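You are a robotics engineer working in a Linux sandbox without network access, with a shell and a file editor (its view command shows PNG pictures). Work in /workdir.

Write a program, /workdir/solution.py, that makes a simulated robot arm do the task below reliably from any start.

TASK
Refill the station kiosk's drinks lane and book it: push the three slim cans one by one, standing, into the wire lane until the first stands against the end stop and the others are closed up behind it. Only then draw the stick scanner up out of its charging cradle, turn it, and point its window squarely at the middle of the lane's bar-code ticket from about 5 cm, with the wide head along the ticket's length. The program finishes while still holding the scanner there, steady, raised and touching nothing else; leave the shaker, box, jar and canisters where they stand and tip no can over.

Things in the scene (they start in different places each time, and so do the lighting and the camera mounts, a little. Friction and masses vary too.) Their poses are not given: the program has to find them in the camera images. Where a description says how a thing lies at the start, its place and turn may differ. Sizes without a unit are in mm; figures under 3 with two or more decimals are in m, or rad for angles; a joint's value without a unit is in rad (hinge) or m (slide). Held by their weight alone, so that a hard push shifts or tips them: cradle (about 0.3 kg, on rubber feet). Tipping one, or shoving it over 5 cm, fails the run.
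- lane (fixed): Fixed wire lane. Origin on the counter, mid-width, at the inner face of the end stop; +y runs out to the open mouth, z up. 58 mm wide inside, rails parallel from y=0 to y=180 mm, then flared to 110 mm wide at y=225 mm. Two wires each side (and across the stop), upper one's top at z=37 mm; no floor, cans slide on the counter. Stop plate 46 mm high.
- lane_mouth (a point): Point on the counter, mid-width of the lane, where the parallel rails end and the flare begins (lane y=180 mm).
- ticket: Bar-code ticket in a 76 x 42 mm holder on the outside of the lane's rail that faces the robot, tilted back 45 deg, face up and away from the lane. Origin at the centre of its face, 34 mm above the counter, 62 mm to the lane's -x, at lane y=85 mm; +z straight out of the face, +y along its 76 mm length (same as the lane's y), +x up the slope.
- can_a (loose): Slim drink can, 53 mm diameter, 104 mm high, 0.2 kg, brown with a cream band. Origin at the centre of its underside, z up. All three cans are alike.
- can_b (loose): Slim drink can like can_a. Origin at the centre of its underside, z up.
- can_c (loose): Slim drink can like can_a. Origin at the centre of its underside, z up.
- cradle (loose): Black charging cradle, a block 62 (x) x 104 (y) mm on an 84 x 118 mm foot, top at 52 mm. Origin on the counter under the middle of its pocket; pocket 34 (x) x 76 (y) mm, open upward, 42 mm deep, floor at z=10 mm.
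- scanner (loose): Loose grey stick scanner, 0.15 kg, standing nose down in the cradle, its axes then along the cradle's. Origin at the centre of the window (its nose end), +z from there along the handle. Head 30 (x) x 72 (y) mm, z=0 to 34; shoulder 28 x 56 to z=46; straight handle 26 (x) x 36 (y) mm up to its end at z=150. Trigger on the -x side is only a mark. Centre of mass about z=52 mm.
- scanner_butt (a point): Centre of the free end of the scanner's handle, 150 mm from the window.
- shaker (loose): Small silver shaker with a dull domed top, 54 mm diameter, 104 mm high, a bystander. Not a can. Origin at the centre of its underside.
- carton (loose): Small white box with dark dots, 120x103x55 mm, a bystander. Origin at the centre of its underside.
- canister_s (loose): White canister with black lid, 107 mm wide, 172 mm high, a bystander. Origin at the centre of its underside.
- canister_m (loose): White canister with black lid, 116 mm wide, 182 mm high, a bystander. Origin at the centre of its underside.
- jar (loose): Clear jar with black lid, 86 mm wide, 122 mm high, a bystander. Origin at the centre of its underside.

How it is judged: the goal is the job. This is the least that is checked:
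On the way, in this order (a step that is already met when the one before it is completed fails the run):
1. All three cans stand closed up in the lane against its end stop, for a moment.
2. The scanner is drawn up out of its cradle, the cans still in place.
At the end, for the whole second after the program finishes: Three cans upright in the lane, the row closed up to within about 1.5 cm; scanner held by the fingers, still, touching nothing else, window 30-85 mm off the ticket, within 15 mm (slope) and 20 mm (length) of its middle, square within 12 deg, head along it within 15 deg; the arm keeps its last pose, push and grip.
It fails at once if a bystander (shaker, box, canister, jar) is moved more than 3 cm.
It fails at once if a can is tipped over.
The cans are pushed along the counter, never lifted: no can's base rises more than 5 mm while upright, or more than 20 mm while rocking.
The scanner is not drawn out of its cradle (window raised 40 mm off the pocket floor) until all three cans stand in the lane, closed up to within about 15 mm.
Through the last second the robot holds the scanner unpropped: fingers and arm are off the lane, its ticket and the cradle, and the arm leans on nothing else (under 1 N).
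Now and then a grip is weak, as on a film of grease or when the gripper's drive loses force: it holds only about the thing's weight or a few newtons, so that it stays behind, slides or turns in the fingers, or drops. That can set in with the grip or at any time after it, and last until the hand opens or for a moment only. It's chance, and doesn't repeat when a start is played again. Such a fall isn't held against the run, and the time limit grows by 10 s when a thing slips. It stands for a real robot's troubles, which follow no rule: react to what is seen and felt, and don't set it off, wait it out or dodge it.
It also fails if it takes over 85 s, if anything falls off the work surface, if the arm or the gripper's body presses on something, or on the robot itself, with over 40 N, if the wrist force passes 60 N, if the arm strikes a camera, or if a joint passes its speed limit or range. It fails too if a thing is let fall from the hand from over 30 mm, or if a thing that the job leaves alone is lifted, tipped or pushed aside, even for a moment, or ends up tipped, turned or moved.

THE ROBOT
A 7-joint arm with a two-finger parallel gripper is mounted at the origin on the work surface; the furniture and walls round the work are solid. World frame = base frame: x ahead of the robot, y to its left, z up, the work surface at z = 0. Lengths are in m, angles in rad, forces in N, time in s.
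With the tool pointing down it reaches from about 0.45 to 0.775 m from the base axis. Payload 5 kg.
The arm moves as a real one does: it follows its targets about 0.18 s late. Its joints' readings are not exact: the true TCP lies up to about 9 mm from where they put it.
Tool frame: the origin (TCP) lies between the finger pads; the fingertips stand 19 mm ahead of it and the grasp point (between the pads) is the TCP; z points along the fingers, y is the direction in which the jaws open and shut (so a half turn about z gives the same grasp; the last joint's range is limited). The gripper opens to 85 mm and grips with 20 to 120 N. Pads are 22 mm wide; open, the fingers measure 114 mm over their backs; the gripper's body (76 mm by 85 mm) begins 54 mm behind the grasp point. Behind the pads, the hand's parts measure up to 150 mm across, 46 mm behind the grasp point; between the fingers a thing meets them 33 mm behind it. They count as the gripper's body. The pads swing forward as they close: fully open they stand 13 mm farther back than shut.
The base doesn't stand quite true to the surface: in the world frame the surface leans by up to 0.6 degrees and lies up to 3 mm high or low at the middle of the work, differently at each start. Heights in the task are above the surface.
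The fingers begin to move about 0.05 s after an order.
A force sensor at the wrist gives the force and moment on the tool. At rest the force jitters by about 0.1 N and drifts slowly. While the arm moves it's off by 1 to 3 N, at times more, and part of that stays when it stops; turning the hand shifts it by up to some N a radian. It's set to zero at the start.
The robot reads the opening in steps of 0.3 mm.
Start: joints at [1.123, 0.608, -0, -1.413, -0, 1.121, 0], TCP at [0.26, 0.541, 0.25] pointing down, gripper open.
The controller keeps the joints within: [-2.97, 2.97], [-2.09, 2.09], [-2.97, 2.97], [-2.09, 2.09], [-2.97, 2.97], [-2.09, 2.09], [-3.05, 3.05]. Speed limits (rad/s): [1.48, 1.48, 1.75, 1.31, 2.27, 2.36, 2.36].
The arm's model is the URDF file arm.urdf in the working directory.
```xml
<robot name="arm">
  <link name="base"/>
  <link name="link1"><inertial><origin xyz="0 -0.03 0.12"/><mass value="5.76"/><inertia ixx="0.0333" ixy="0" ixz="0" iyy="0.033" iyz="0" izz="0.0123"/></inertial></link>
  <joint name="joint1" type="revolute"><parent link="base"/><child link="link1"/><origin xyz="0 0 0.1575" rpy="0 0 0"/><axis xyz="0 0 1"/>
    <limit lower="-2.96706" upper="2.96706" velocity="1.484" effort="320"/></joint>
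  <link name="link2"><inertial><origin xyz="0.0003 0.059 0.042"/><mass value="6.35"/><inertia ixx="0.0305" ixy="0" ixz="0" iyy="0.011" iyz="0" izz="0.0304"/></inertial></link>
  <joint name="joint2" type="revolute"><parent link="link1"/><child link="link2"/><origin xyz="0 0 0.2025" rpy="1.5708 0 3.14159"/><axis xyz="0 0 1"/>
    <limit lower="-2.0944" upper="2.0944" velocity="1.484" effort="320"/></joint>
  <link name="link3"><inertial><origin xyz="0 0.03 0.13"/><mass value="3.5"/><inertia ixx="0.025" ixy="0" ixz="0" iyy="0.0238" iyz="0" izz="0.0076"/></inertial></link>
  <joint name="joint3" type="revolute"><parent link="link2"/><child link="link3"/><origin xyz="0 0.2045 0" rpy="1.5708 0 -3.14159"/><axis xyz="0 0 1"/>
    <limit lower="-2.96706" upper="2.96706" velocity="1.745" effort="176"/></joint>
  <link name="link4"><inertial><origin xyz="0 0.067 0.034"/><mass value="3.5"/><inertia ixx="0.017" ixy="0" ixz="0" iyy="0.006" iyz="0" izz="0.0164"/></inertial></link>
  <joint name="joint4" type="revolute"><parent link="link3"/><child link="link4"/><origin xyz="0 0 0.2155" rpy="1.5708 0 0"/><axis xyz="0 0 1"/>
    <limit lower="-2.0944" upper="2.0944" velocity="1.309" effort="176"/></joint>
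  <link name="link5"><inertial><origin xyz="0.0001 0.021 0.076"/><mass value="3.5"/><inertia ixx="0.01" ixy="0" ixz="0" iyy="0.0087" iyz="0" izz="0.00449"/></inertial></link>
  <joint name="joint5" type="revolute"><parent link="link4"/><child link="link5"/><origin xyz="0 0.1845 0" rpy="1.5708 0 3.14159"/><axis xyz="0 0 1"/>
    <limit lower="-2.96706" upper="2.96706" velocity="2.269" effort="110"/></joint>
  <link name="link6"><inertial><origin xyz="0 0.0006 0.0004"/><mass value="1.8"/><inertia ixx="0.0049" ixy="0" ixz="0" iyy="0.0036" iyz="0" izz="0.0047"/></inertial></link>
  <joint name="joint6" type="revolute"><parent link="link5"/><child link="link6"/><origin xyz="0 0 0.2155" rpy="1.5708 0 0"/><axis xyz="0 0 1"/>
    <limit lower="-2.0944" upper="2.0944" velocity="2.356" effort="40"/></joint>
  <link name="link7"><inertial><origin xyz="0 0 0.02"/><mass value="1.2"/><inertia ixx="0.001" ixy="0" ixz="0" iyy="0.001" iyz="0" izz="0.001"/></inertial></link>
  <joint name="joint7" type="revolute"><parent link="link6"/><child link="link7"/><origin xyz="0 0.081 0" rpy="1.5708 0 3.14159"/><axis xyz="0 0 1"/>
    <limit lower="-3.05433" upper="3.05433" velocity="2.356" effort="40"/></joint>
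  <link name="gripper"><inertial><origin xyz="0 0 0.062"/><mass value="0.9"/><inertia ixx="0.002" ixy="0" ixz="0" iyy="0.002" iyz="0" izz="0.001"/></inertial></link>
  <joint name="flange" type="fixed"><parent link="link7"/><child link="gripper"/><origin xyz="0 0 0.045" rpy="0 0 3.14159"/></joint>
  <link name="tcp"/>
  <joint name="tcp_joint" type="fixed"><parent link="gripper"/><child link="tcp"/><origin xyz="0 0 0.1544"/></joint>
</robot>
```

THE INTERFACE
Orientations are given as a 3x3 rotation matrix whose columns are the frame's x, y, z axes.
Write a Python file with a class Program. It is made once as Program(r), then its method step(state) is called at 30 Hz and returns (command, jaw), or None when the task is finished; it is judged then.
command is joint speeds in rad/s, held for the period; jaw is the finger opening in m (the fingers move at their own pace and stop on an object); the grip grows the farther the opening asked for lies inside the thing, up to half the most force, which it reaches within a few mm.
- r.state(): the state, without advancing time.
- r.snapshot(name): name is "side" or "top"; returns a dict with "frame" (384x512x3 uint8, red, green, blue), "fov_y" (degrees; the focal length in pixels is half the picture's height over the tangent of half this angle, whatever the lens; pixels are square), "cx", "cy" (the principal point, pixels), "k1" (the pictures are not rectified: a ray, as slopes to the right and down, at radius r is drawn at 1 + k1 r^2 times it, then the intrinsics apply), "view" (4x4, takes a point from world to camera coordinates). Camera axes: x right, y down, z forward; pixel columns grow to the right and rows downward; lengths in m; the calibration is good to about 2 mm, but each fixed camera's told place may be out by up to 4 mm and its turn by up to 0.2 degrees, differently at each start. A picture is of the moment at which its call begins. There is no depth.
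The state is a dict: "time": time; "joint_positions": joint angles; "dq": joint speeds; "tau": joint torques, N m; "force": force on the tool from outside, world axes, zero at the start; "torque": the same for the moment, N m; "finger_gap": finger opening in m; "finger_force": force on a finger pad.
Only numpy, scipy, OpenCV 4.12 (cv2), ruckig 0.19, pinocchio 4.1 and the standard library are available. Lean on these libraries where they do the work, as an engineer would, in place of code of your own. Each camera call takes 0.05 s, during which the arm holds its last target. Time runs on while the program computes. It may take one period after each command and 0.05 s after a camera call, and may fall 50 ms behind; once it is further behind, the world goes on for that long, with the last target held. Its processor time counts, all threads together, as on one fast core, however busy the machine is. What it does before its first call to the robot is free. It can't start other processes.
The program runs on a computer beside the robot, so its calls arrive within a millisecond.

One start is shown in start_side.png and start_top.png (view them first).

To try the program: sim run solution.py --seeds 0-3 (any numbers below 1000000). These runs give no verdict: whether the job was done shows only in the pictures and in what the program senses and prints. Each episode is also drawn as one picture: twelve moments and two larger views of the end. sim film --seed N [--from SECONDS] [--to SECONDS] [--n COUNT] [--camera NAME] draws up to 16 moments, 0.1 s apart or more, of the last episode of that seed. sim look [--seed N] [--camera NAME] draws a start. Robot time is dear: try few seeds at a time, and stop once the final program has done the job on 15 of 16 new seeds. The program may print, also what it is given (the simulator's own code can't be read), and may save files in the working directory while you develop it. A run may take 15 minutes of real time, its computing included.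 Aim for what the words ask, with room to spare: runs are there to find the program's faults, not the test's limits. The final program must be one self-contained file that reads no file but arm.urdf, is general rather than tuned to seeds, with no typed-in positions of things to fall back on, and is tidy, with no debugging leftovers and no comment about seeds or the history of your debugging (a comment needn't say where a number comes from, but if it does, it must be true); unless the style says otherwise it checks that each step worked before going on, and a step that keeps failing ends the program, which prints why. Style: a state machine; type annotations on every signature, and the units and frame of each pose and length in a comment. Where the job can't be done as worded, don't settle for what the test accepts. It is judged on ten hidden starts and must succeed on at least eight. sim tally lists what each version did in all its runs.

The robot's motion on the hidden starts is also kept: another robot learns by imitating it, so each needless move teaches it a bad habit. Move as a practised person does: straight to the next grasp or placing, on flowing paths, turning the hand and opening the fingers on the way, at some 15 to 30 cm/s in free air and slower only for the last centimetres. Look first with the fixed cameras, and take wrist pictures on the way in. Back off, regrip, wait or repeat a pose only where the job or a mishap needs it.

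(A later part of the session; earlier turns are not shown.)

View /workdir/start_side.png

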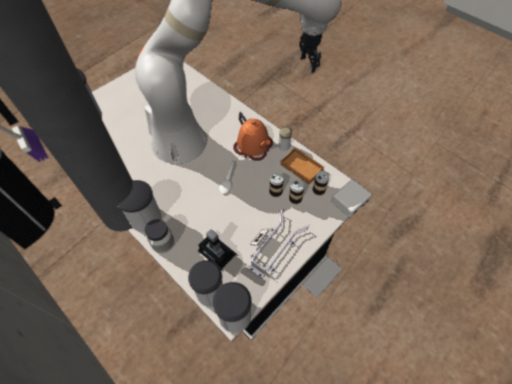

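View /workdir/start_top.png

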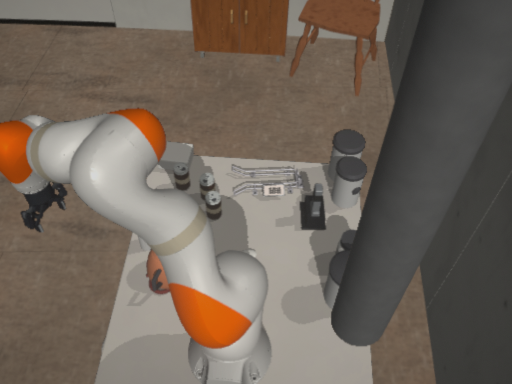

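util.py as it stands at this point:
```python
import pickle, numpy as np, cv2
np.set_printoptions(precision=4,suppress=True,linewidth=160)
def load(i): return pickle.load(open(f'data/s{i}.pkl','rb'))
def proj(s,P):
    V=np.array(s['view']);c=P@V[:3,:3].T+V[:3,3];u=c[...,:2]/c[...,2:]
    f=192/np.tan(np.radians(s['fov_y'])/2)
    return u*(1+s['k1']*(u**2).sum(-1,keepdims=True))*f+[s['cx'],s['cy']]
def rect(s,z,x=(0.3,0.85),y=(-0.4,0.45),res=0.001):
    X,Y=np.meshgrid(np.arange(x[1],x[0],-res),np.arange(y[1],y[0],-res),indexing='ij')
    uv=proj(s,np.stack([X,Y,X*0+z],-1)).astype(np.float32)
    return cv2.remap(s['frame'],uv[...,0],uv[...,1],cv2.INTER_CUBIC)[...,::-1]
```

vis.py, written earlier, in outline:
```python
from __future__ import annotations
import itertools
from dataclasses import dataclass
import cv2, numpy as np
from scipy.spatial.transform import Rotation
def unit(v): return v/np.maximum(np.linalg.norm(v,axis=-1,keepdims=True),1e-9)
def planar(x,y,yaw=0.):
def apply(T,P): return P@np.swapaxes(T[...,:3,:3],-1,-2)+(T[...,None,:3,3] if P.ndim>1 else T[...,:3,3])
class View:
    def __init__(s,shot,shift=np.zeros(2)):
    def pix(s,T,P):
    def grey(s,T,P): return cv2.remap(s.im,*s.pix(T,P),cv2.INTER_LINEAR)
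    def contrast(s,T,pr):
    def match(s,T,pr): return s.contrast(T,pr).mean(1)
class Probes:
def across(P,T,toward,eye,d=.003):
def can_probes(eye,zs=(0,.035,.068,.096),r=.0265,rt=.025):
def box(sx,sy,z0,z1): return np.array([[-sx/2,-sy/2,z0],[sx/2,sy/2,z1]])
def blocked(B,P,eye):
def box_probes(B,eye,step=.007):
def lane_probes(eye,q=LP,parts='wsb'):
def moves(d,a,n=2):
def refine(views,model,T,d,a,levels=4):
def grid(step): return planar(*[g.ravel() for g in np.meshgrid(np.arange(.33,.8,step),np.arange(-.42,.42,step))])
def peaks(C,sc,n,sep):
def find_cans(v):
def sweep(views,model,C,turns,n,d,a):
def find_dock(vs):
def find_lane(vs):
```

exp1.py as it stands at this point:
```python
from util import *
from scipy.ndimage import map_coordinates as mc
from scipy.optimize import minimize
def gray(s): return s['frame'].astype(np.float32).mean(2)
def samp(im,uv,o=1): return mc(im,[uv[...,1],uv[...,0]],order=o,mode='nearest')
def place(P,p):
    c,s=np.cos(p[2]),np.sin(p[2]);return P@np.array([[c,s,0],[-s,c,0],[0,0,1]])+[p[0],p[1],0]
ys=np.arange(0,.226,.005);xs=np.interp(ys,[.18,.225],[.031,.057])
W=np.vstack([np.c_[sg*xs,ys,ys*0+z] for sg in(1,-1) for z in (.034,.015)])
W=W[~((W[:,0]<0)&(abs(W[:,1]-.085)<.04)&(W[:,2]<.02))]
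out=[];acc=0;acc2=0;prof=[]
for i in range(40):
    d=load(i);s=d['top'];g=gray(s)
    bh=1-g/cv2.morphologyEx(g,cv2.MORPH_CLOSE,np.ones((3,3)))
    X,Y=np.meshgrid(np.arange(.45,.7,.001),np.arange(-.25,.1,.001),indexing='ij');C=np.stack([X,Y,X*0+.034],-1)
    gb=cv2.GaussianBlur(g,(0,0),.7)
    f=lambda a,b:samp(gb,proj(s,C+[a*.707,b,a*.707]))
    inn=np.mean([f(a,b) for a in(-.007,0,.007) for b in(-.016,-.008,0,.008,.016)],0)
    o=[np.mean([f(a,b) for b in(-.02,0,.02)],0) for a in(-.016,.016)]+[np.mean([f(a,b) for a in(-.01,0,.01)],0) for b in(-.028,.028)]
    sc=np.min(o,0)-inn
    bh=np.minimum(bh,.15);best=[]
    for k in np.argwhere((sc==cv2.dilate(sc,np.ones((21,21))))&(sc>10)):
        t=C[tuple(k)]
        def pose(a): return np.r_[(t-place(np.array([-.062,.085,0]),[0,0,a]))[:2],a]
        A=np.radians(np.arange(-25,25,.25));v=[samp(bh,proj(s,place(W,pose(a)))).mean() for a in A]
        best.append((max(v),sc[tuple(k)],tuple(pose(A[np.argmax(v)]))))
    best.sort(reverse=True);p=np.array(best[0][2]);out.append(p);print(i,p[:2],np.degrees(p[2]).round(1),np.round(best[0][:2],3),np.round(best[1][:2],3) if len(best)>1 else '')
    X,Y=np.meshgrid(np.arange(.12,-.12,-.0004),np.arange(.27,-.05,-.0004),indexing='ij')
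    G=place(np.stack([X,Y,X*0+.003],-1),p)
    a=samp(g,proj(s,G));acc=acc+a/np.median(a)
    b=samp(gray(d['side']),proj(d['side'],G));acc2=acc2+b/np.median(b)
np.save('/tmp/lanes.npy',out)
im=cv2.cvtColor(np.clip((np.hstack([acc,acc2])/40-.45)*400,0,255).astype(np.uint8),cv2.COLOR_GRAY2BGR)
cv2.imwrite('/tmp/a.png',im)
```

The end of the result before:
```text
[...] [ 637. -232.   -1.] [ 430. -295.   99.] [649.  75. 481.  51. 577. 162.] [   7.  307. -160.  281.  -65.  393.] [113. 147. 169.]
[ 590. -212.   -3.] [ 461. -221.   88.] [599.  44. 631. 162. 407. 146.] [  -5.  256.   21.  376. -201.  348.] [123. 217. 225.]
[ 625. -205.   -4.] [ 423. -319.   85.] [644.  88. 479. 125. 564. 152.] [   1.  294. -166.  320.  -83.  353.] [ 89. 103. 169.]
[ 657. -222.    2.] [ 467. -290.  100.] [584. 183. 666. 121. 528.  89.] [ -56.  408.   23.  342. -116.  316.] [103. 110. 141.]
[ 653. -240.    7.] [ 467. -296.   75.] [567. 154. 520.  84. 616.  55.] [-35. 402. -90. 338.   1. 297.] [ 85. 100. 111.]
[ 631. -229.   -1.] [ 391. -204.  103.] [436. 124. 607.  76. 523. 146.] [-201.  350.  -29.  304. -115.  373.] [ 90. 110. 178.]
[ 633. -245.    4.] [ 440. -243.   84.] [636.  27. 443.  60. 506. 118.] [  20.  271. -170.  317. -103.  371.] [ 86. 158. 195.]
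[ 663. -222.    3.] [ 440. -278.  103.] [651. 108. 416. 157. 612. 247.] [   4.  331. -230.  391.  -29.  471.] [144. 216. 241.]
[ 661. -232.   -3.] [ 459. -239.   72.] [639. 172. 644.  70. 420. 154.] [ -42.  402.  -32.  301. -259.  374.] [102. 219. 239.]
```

```bash
cd /workdir; python -c "
from util import *
rows=[]
for i in (17,15,38,30):
    s=load(i)['side'];x0,y0,Z=220,95,6
    im=cv2.resize(s['frame'][y0:y0+135,x0:x0+165,::-1],None,fx=Z,fy=Z,interpolation=cv2.INTER_CUBIC)
    for x in np.arange(.2,.8,.05):
      for y in np.arange(0,.41,.05):
        p=((proj(s,np.array([x,y,0]))-[x0,y0]+.5)*Z).astype(int);cv2.circle(im,tuple(p),2,(255,0,0),-1)
        if round(x*100)%10==0 and round(y*100)%10==0: cv2.putText(im,'%d,%d'%(round(x*10),round(y*10)),tuple(p),0,.45,(255,0,0))
    for z in (0,.05,.1,.15):
        p=((proj(s,np.array([.27,.15,z]))-[x0,y0]+.5)*Z).astype(int);cv2.circle(im,tuple(p),3,(0,255,0),-1)
    rows.append(im)
cv2.imwrite('/tmp/a.png',np.vstack([np.hstack(rows[:2]),np.hstack(rows[2:])]))
"; sim look --seed 17 --camera x
```

View /tmp/a.png

```text
refused: cameras: side, top
```

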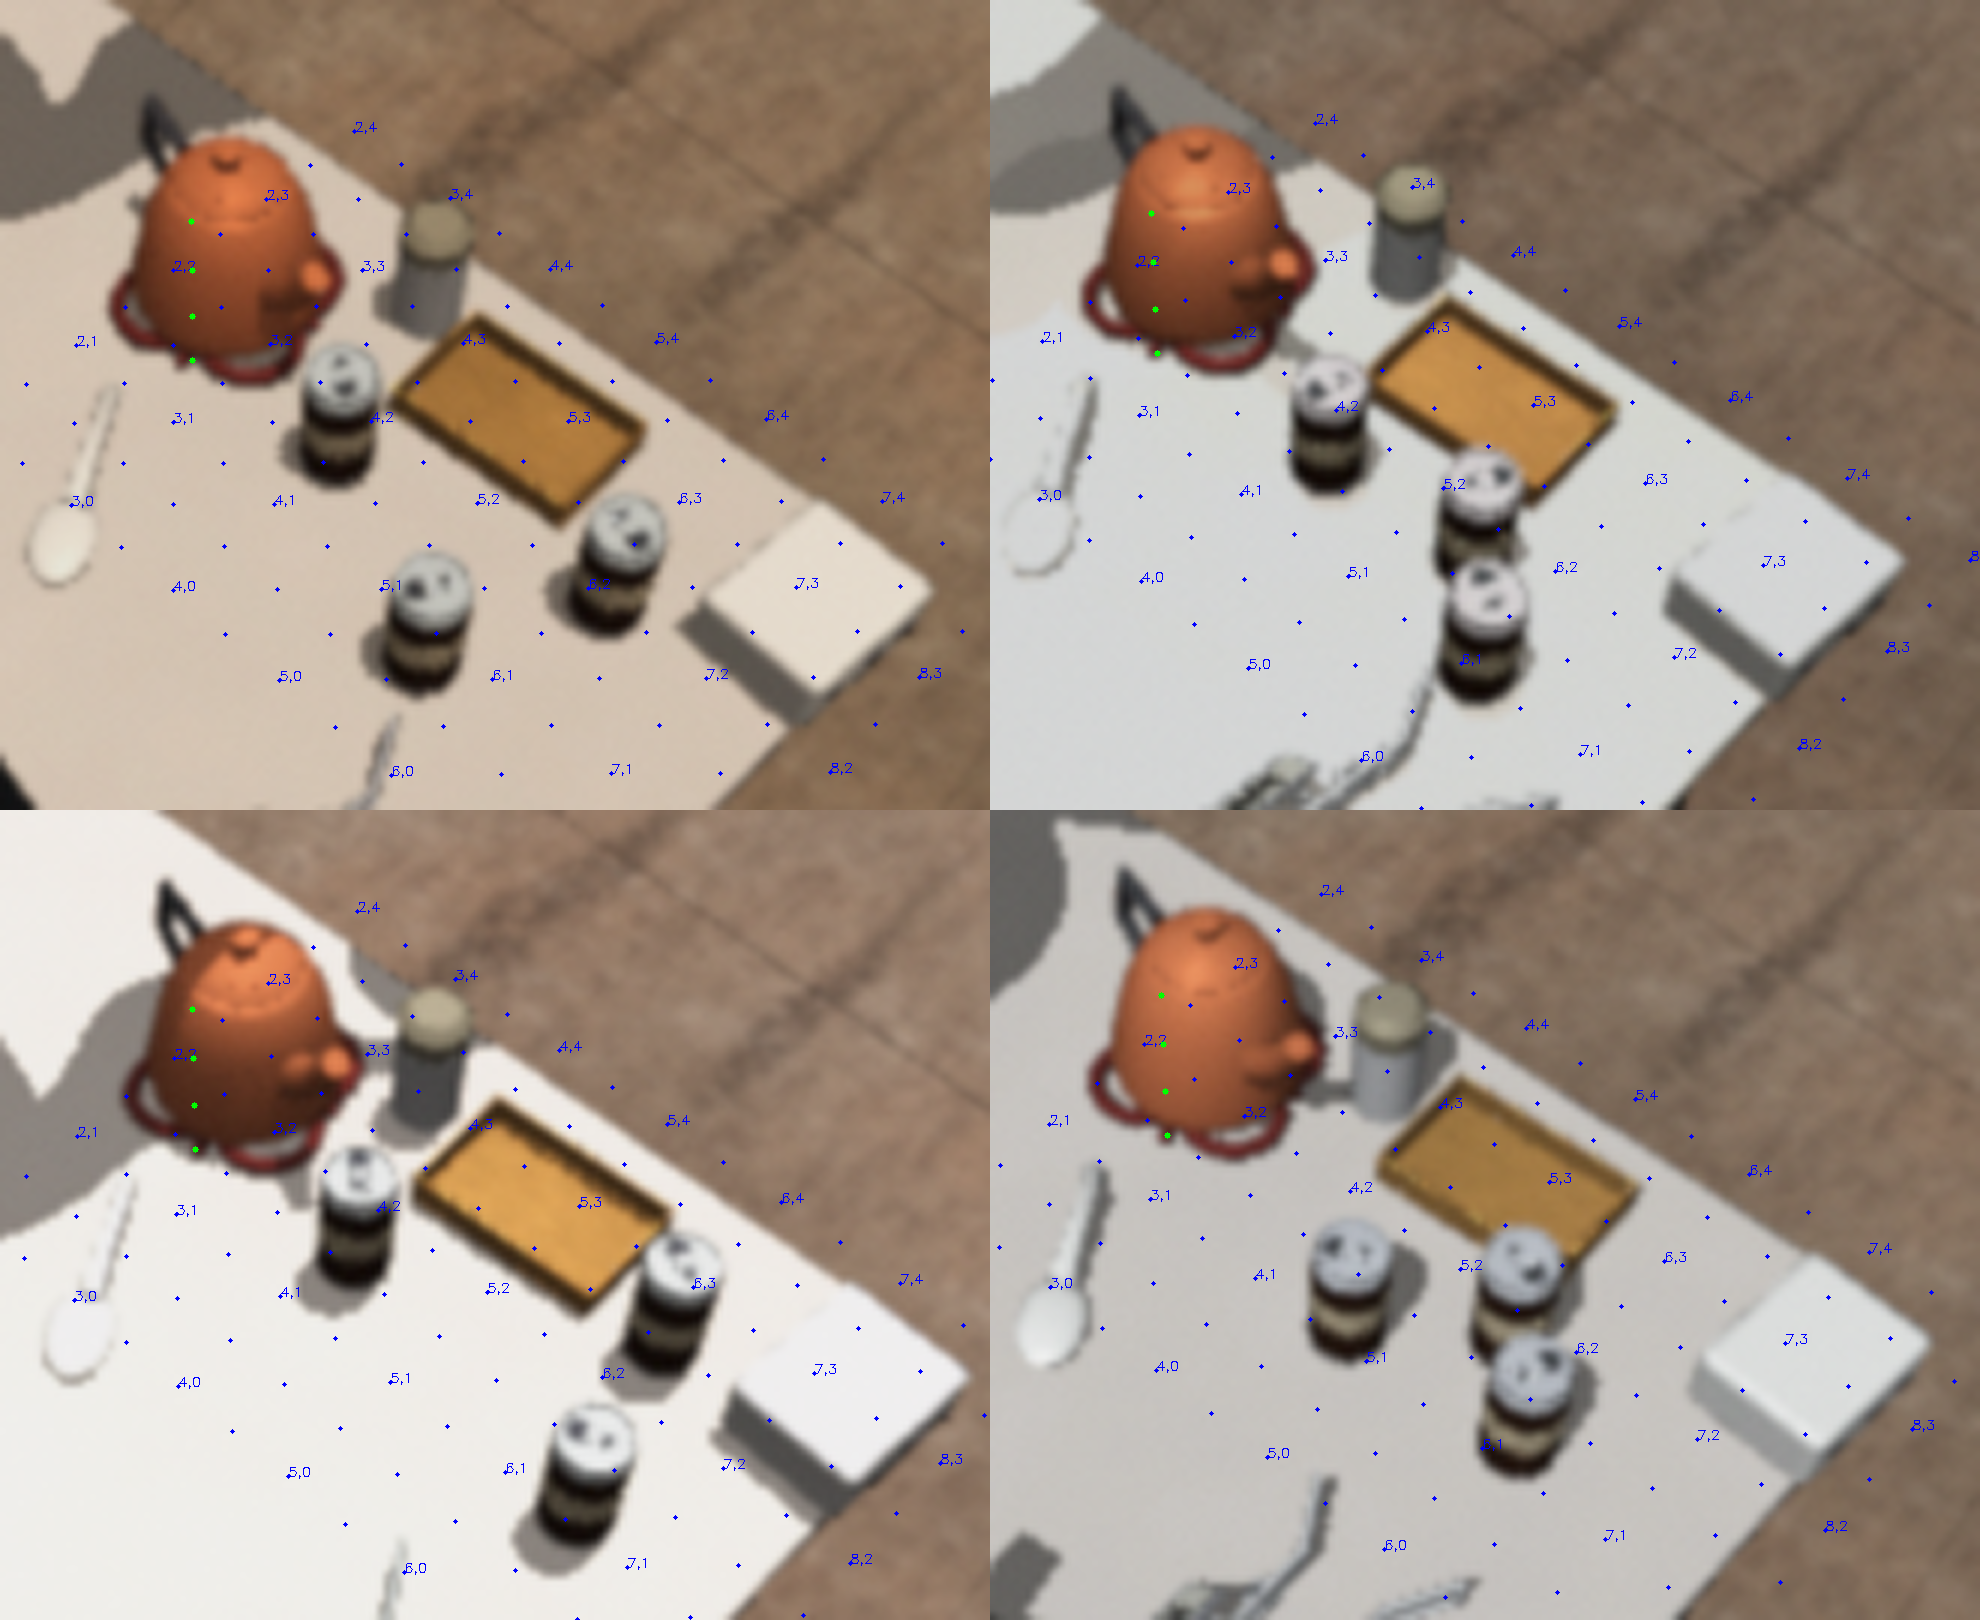

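```bash
cd /workdir; cat > exp3.py <<'E'
from util import load
from vis import *
import vis,pickle
np.set_printoptions(precision=4)
R=pickle.load(open('/tmp/R.pkl','rb'))
V=[[View(load(i)[n]) for n in('side','top')] for i in range(40)]
# mean can picture in a view-aligned frame
ims=[]
for k in(0,1):
    acc=[]
    for i in range(40):
        for T,s in R[i][k][:3]:
            if s<.55: continue
            v=V[i][k];f=unit((v.eye-T[:3,3])*[1,1,0]);l=np.cross(UP,f)
            Z,L=np.meshgrid(np.arange(.22,-.03,-.0005),np.arange(-.04,.04,.0005),indexing='ij')
            P=.0265*f+Z[...,None]*UP+L[...,None]*l
            acc.append(np.vstack([v.grey(T,p) for p in P]))
    m=np.mean(acc,0);ims.append(m);p=m[:,72:88].mean(1);g=np.gradient(p)
    print([(round(220-j*.5,1),round(float(g[j]),3)) for j in range(1,499) if abs(g[j])>=abs(g[max(0,j-5):j+6]).max() and abs(g[j])>.003])
    p=m[280].copy();g=np.gradient(p);print(g.argmin()*.5-40,g.argmax()*.5-40)
cv2.imwrite('/tmp/a.png',np.clip(np.hstack(ims)*240,0,255))
for fz in(.004,.006,.008,.010,.012):
    B=np.vstack([[box(.084,.118,0,fz),box(.062,.104,fz,.052)],SC[2:]+.01*UP]);o=[]
    for i in range(40):
        r=[refine([V[i][k]],lambda e:box_probes(B,e),R[i][2][k][0],.001,.015) for k in(0,1)]
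        o.append(np.r_[r[0][1],r[1][1],xya(r[1][0])-xya(r[0][0])])
    print(fz,np.mean(o,0),np.std(o,0))
good=[i for i in range(40) if R[i][3][1][1]>.27];q=dict(LP);Ts={i:R[i][3][1][0] for i in good}
for it in range(4):
    for key in q:
        def f(val):
            qq={**q,key:val};return np.mean([V[i][1].match(Ts[i],lane_probes(apply(np.linalg.inv(Ts[i]),V[i][1].eye),qq))[0] for i in good])
        q[key]=max(q[key]+np.arange(-3,4)*.0005,key=f)
    r={i:refine([V[i][1]],lambda e:lane_probes(e,q),Ts[i],.001,.008) for i in good};Ts={i:r[i][0] for i in r}
    print({k:round(float(v)*1e3,1) for k,v in q.items()},np.mean([x[1] for x in r.values()]))
acc=[]
for i in good:
    X,Y=np.meshgrid(np.arange(.12,-.12,-.0004),np.arange(.27,-.05,-.0004),indexing='ij');P=np.stack([X,Y,X*0+.003],-1)
    sv=View(load(i)['side'],R[i][5]);T=refine([sv],lambda e:lane_probes(e,q,'s'),Ts[i],.0015,0)[0];print(xya(T)-xya(Ts[i]),end='')
    acc.append(np.hstack([np.vstack([v.grey(t,p) for p in P]) for v,t in((V[i][1],Ts[i]),(sv,T))]))
b=np.clip((np.mean(acc,0)-.4)*380,0,255);a=np.zeros((500,1600));a[:,:320]=np.clip(np.hstack(ims)*240,0,255)
cv2.imwrite('/tmp/a.png',np.vstack([b,a]))
E
python exp3.py
```

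View /tmp/a.png

```text
[(173.5, 0.003), (145.5, 0.004), (131.0, -0.006), (117.0, 0.005), (103.0, -0.014), (88.0, -0.017), (64.0, 0.011), (39.0, -0.009), (4.0, 0.02)]
-25.0 24.5
[(157.5, -0.003), (146.5, 0.006), (133.0, 0.007), (123.5, -0.011), (113.5, 0.011), (100.5, -0.02), (86.0, -0.022), (63.0, 0.014), (37.5, -0.013), (1.5, 0.023)]
-24.5 24.5
0.004 [ 0.6486  0.7156  1.0636  0.0081 -1.3214] [0.0584 0.0719 5.4192 4.309  0.6778]
0.006 [ 0.6494  0.7145  0.6874  0.1251 -1.3294] [0.0587 0.0717 5.5035 4.288  0.6686]
0.008 [ 0.6492  0.712   0.242   0.2836 -1.3509] [0.0582 0.071  5.5111 4.3046 0.6552]
0.01 [ 0.6448  0.7052 -0.082   0.3902 -1.1764] [0.0593 0.0707 5.5325 4.3504 0.7485]
0.012 [ 0.6419  0.6966 -0.3953  0.5343 -1.1683] [0.0576 0.0703 5.5193 4.3498 0.8588]
{'xw': 32.0, 'zu': 34.0, 'zl': 13.5, 'sx': 45.0, 'y1': 22.0, 'y2': 149.5, 'ex': 18.0, 'ey': -20.5, 'by': 82.0, 'px': 34.5, 'zs': 4.5} 0.48313796520233154
{'xw': 32.0, 'zu': 33.5, 'zl': 13.5, 'sx': 46.0, 'y1': 22.0, 'y2': 150.0, 'ex': 18.0, 'ey': -20.0, 'by': 81.5, 'px': 33.0, 'zs': 5.0} 0.5188828688114882
{'xw': 32.0, 'zu': 33.0, 'zl': 13.5, 'sx': 46.0, 'y1': 22.0, 'y2': 150.0, 'ex': 18.0, 'ey': -20.0, 'by': 81.0, 'px': 32.0, 'zs': 5.5} 0.5224672676995397
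{'xw': 32.0, 'zu': 33.0, 'zl': 13.5, 'sx': 46.0, 'y1': 22.0, 'y2': 150.0, 'ex': 18.0, 'ey': -20.0, 'by': 81.0, 'px': 32.0, 'zs': 5.5} 0.5224660588428378
[-1.2432 -0.774   0.    ][ 1.5339 -0.1944  0.    ][-1.0783 -1.1995  0.    ][-0.3487 -1.3197  0.    ][2.8372 0.0292 0.    ][2.6314 0.0389 0.    ][ 1.8017 -2.3091  0.    ][ 0.1396 -0.5763  0.    ][ 3.3514 -1.9977  0.    ][ 3.623  -0.6665  0.    ][ 3.4394 -1.3195  0.    ][1.5602 0.3637 0.    ][-0.5254  0.4254  0.    ][1.5346 0.4598 0.    ][ 0.594  -1.2146  0.    ][ 1.4613 -0.9967  0.    ][ 0.1788 -0.1958  0.    ][-4.0598 -0.8631  0.    ][ 0.1857 -0.7504  0.    ][ 3.8803 -1.8151  0.    ][ 0.3255 -0.9558  0.    ][-1.2809 -1.1608  0.    ][ 2.2836 -0.8525  0.    ][-3.0021 -0.1504  0.    ][ 0.9363 -0.0478  0.    ][ 4.148  -2.5405  0.    ][ 1.3711 -1.4466  0.    ][ 1.8829 -1.4663  0.    ][ 4.266  -1.8017  0.    ][ 1.7601 -1.2133  0.    ][ 0.7742 -0.5287  0.    ][ 1.8331 -0.8474  0.    ]
[ WARN:0@3.393] global loadsave.cpp:1063 imwrite_ Unsupported depth image for selected encoder is fallbacked to CV_8U.
```

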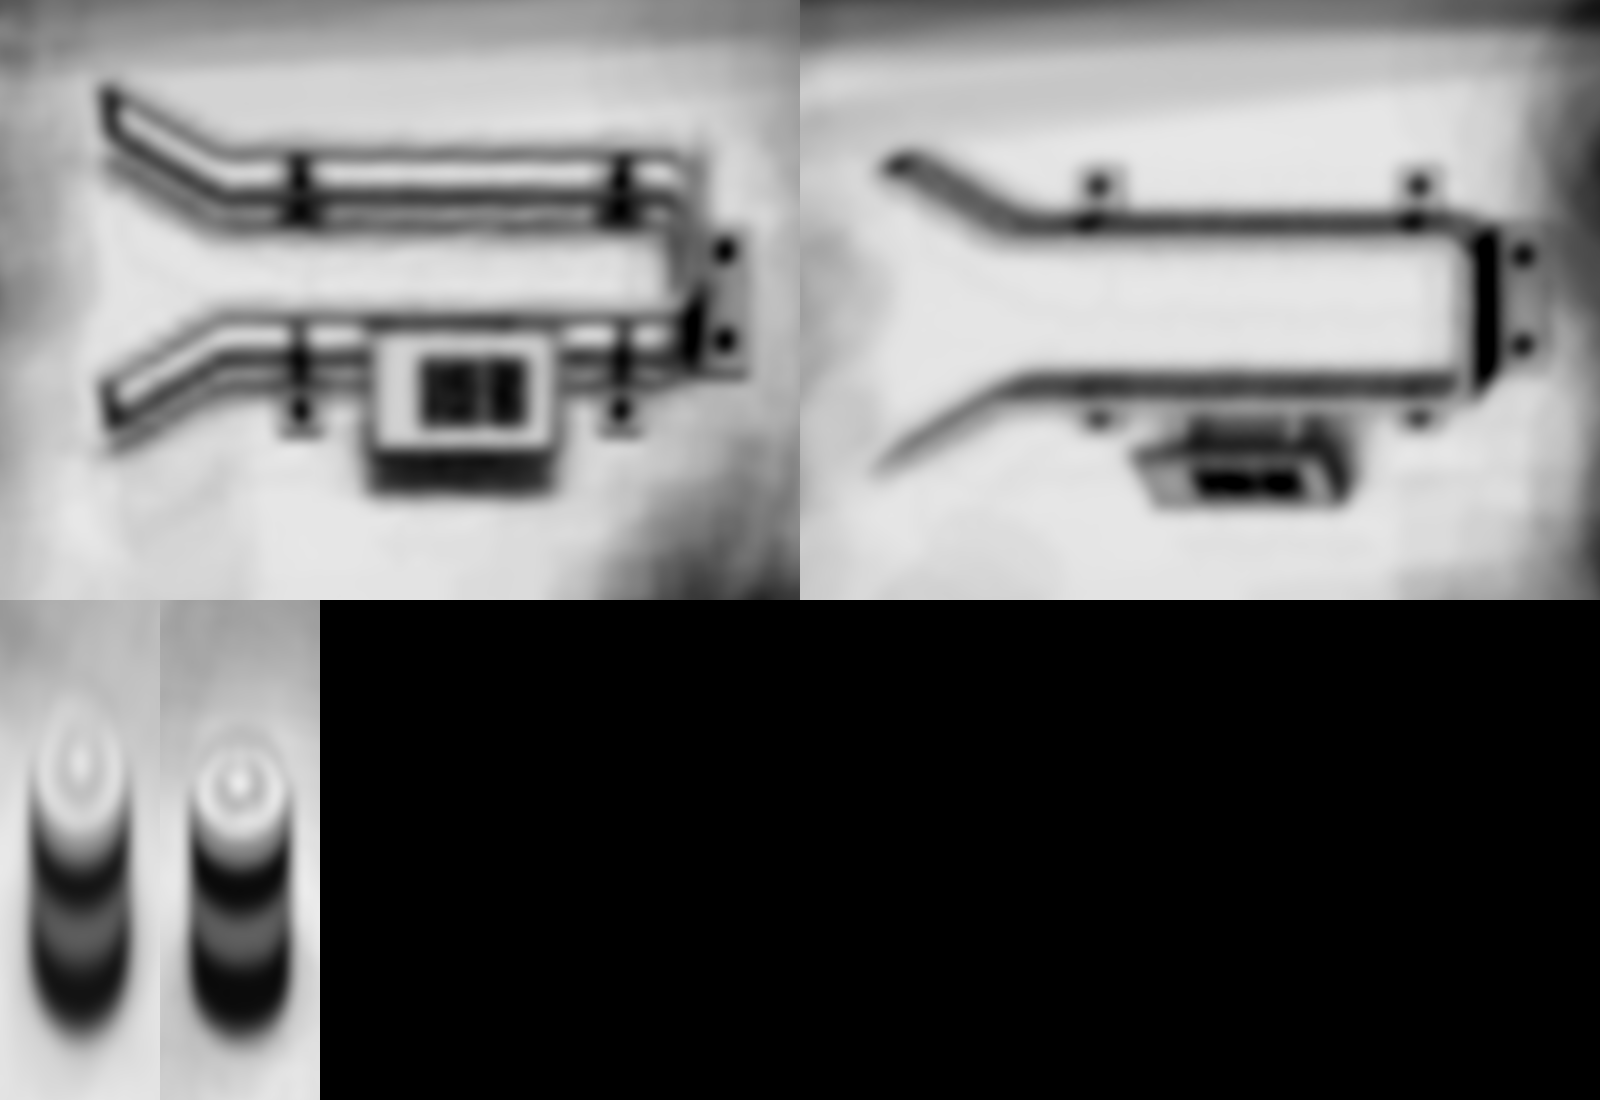

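```bash
cd /workdir; python -c "
from util import *
rows=[]
for i,z in ((2,0),(2,.122),(7,.175)):
    d=load(i);r=[]
    for n in ('side','top'):
        im=rect(d[n],z,x=(-.1,0.8),y=(-0.9,0),res=0.0015).copy()
        for x in range(0,8):
          for y in range(1,9):
            p=(int(y*.1/.0015),int((.8-x*.1)/.0015));cv2.circle(im,p,2,(0,255,255),-1)
            if x%2==0 and y%2==0: cv2.putText(im,'%d,-%d'%(x,y),p,0,.4,(0,255,255))
        r.append(im)
    rows.append(np.vstack(r))
cv2.imwrite('/tmp/a.png',np.hstack(rows))
ims=[cv2.resize(load(i)['side']['frame'][165:325,110:260,::-1],None,fx=1.6,fy=1.6) for i in range(40)]
cv2.imwrite('/tmp/b.png',np.vstack([np.hstack(ims[j:j+8]) for j in range(0,40,8)]))
"
```

View /tmp/a.png

View /tmp/b.png

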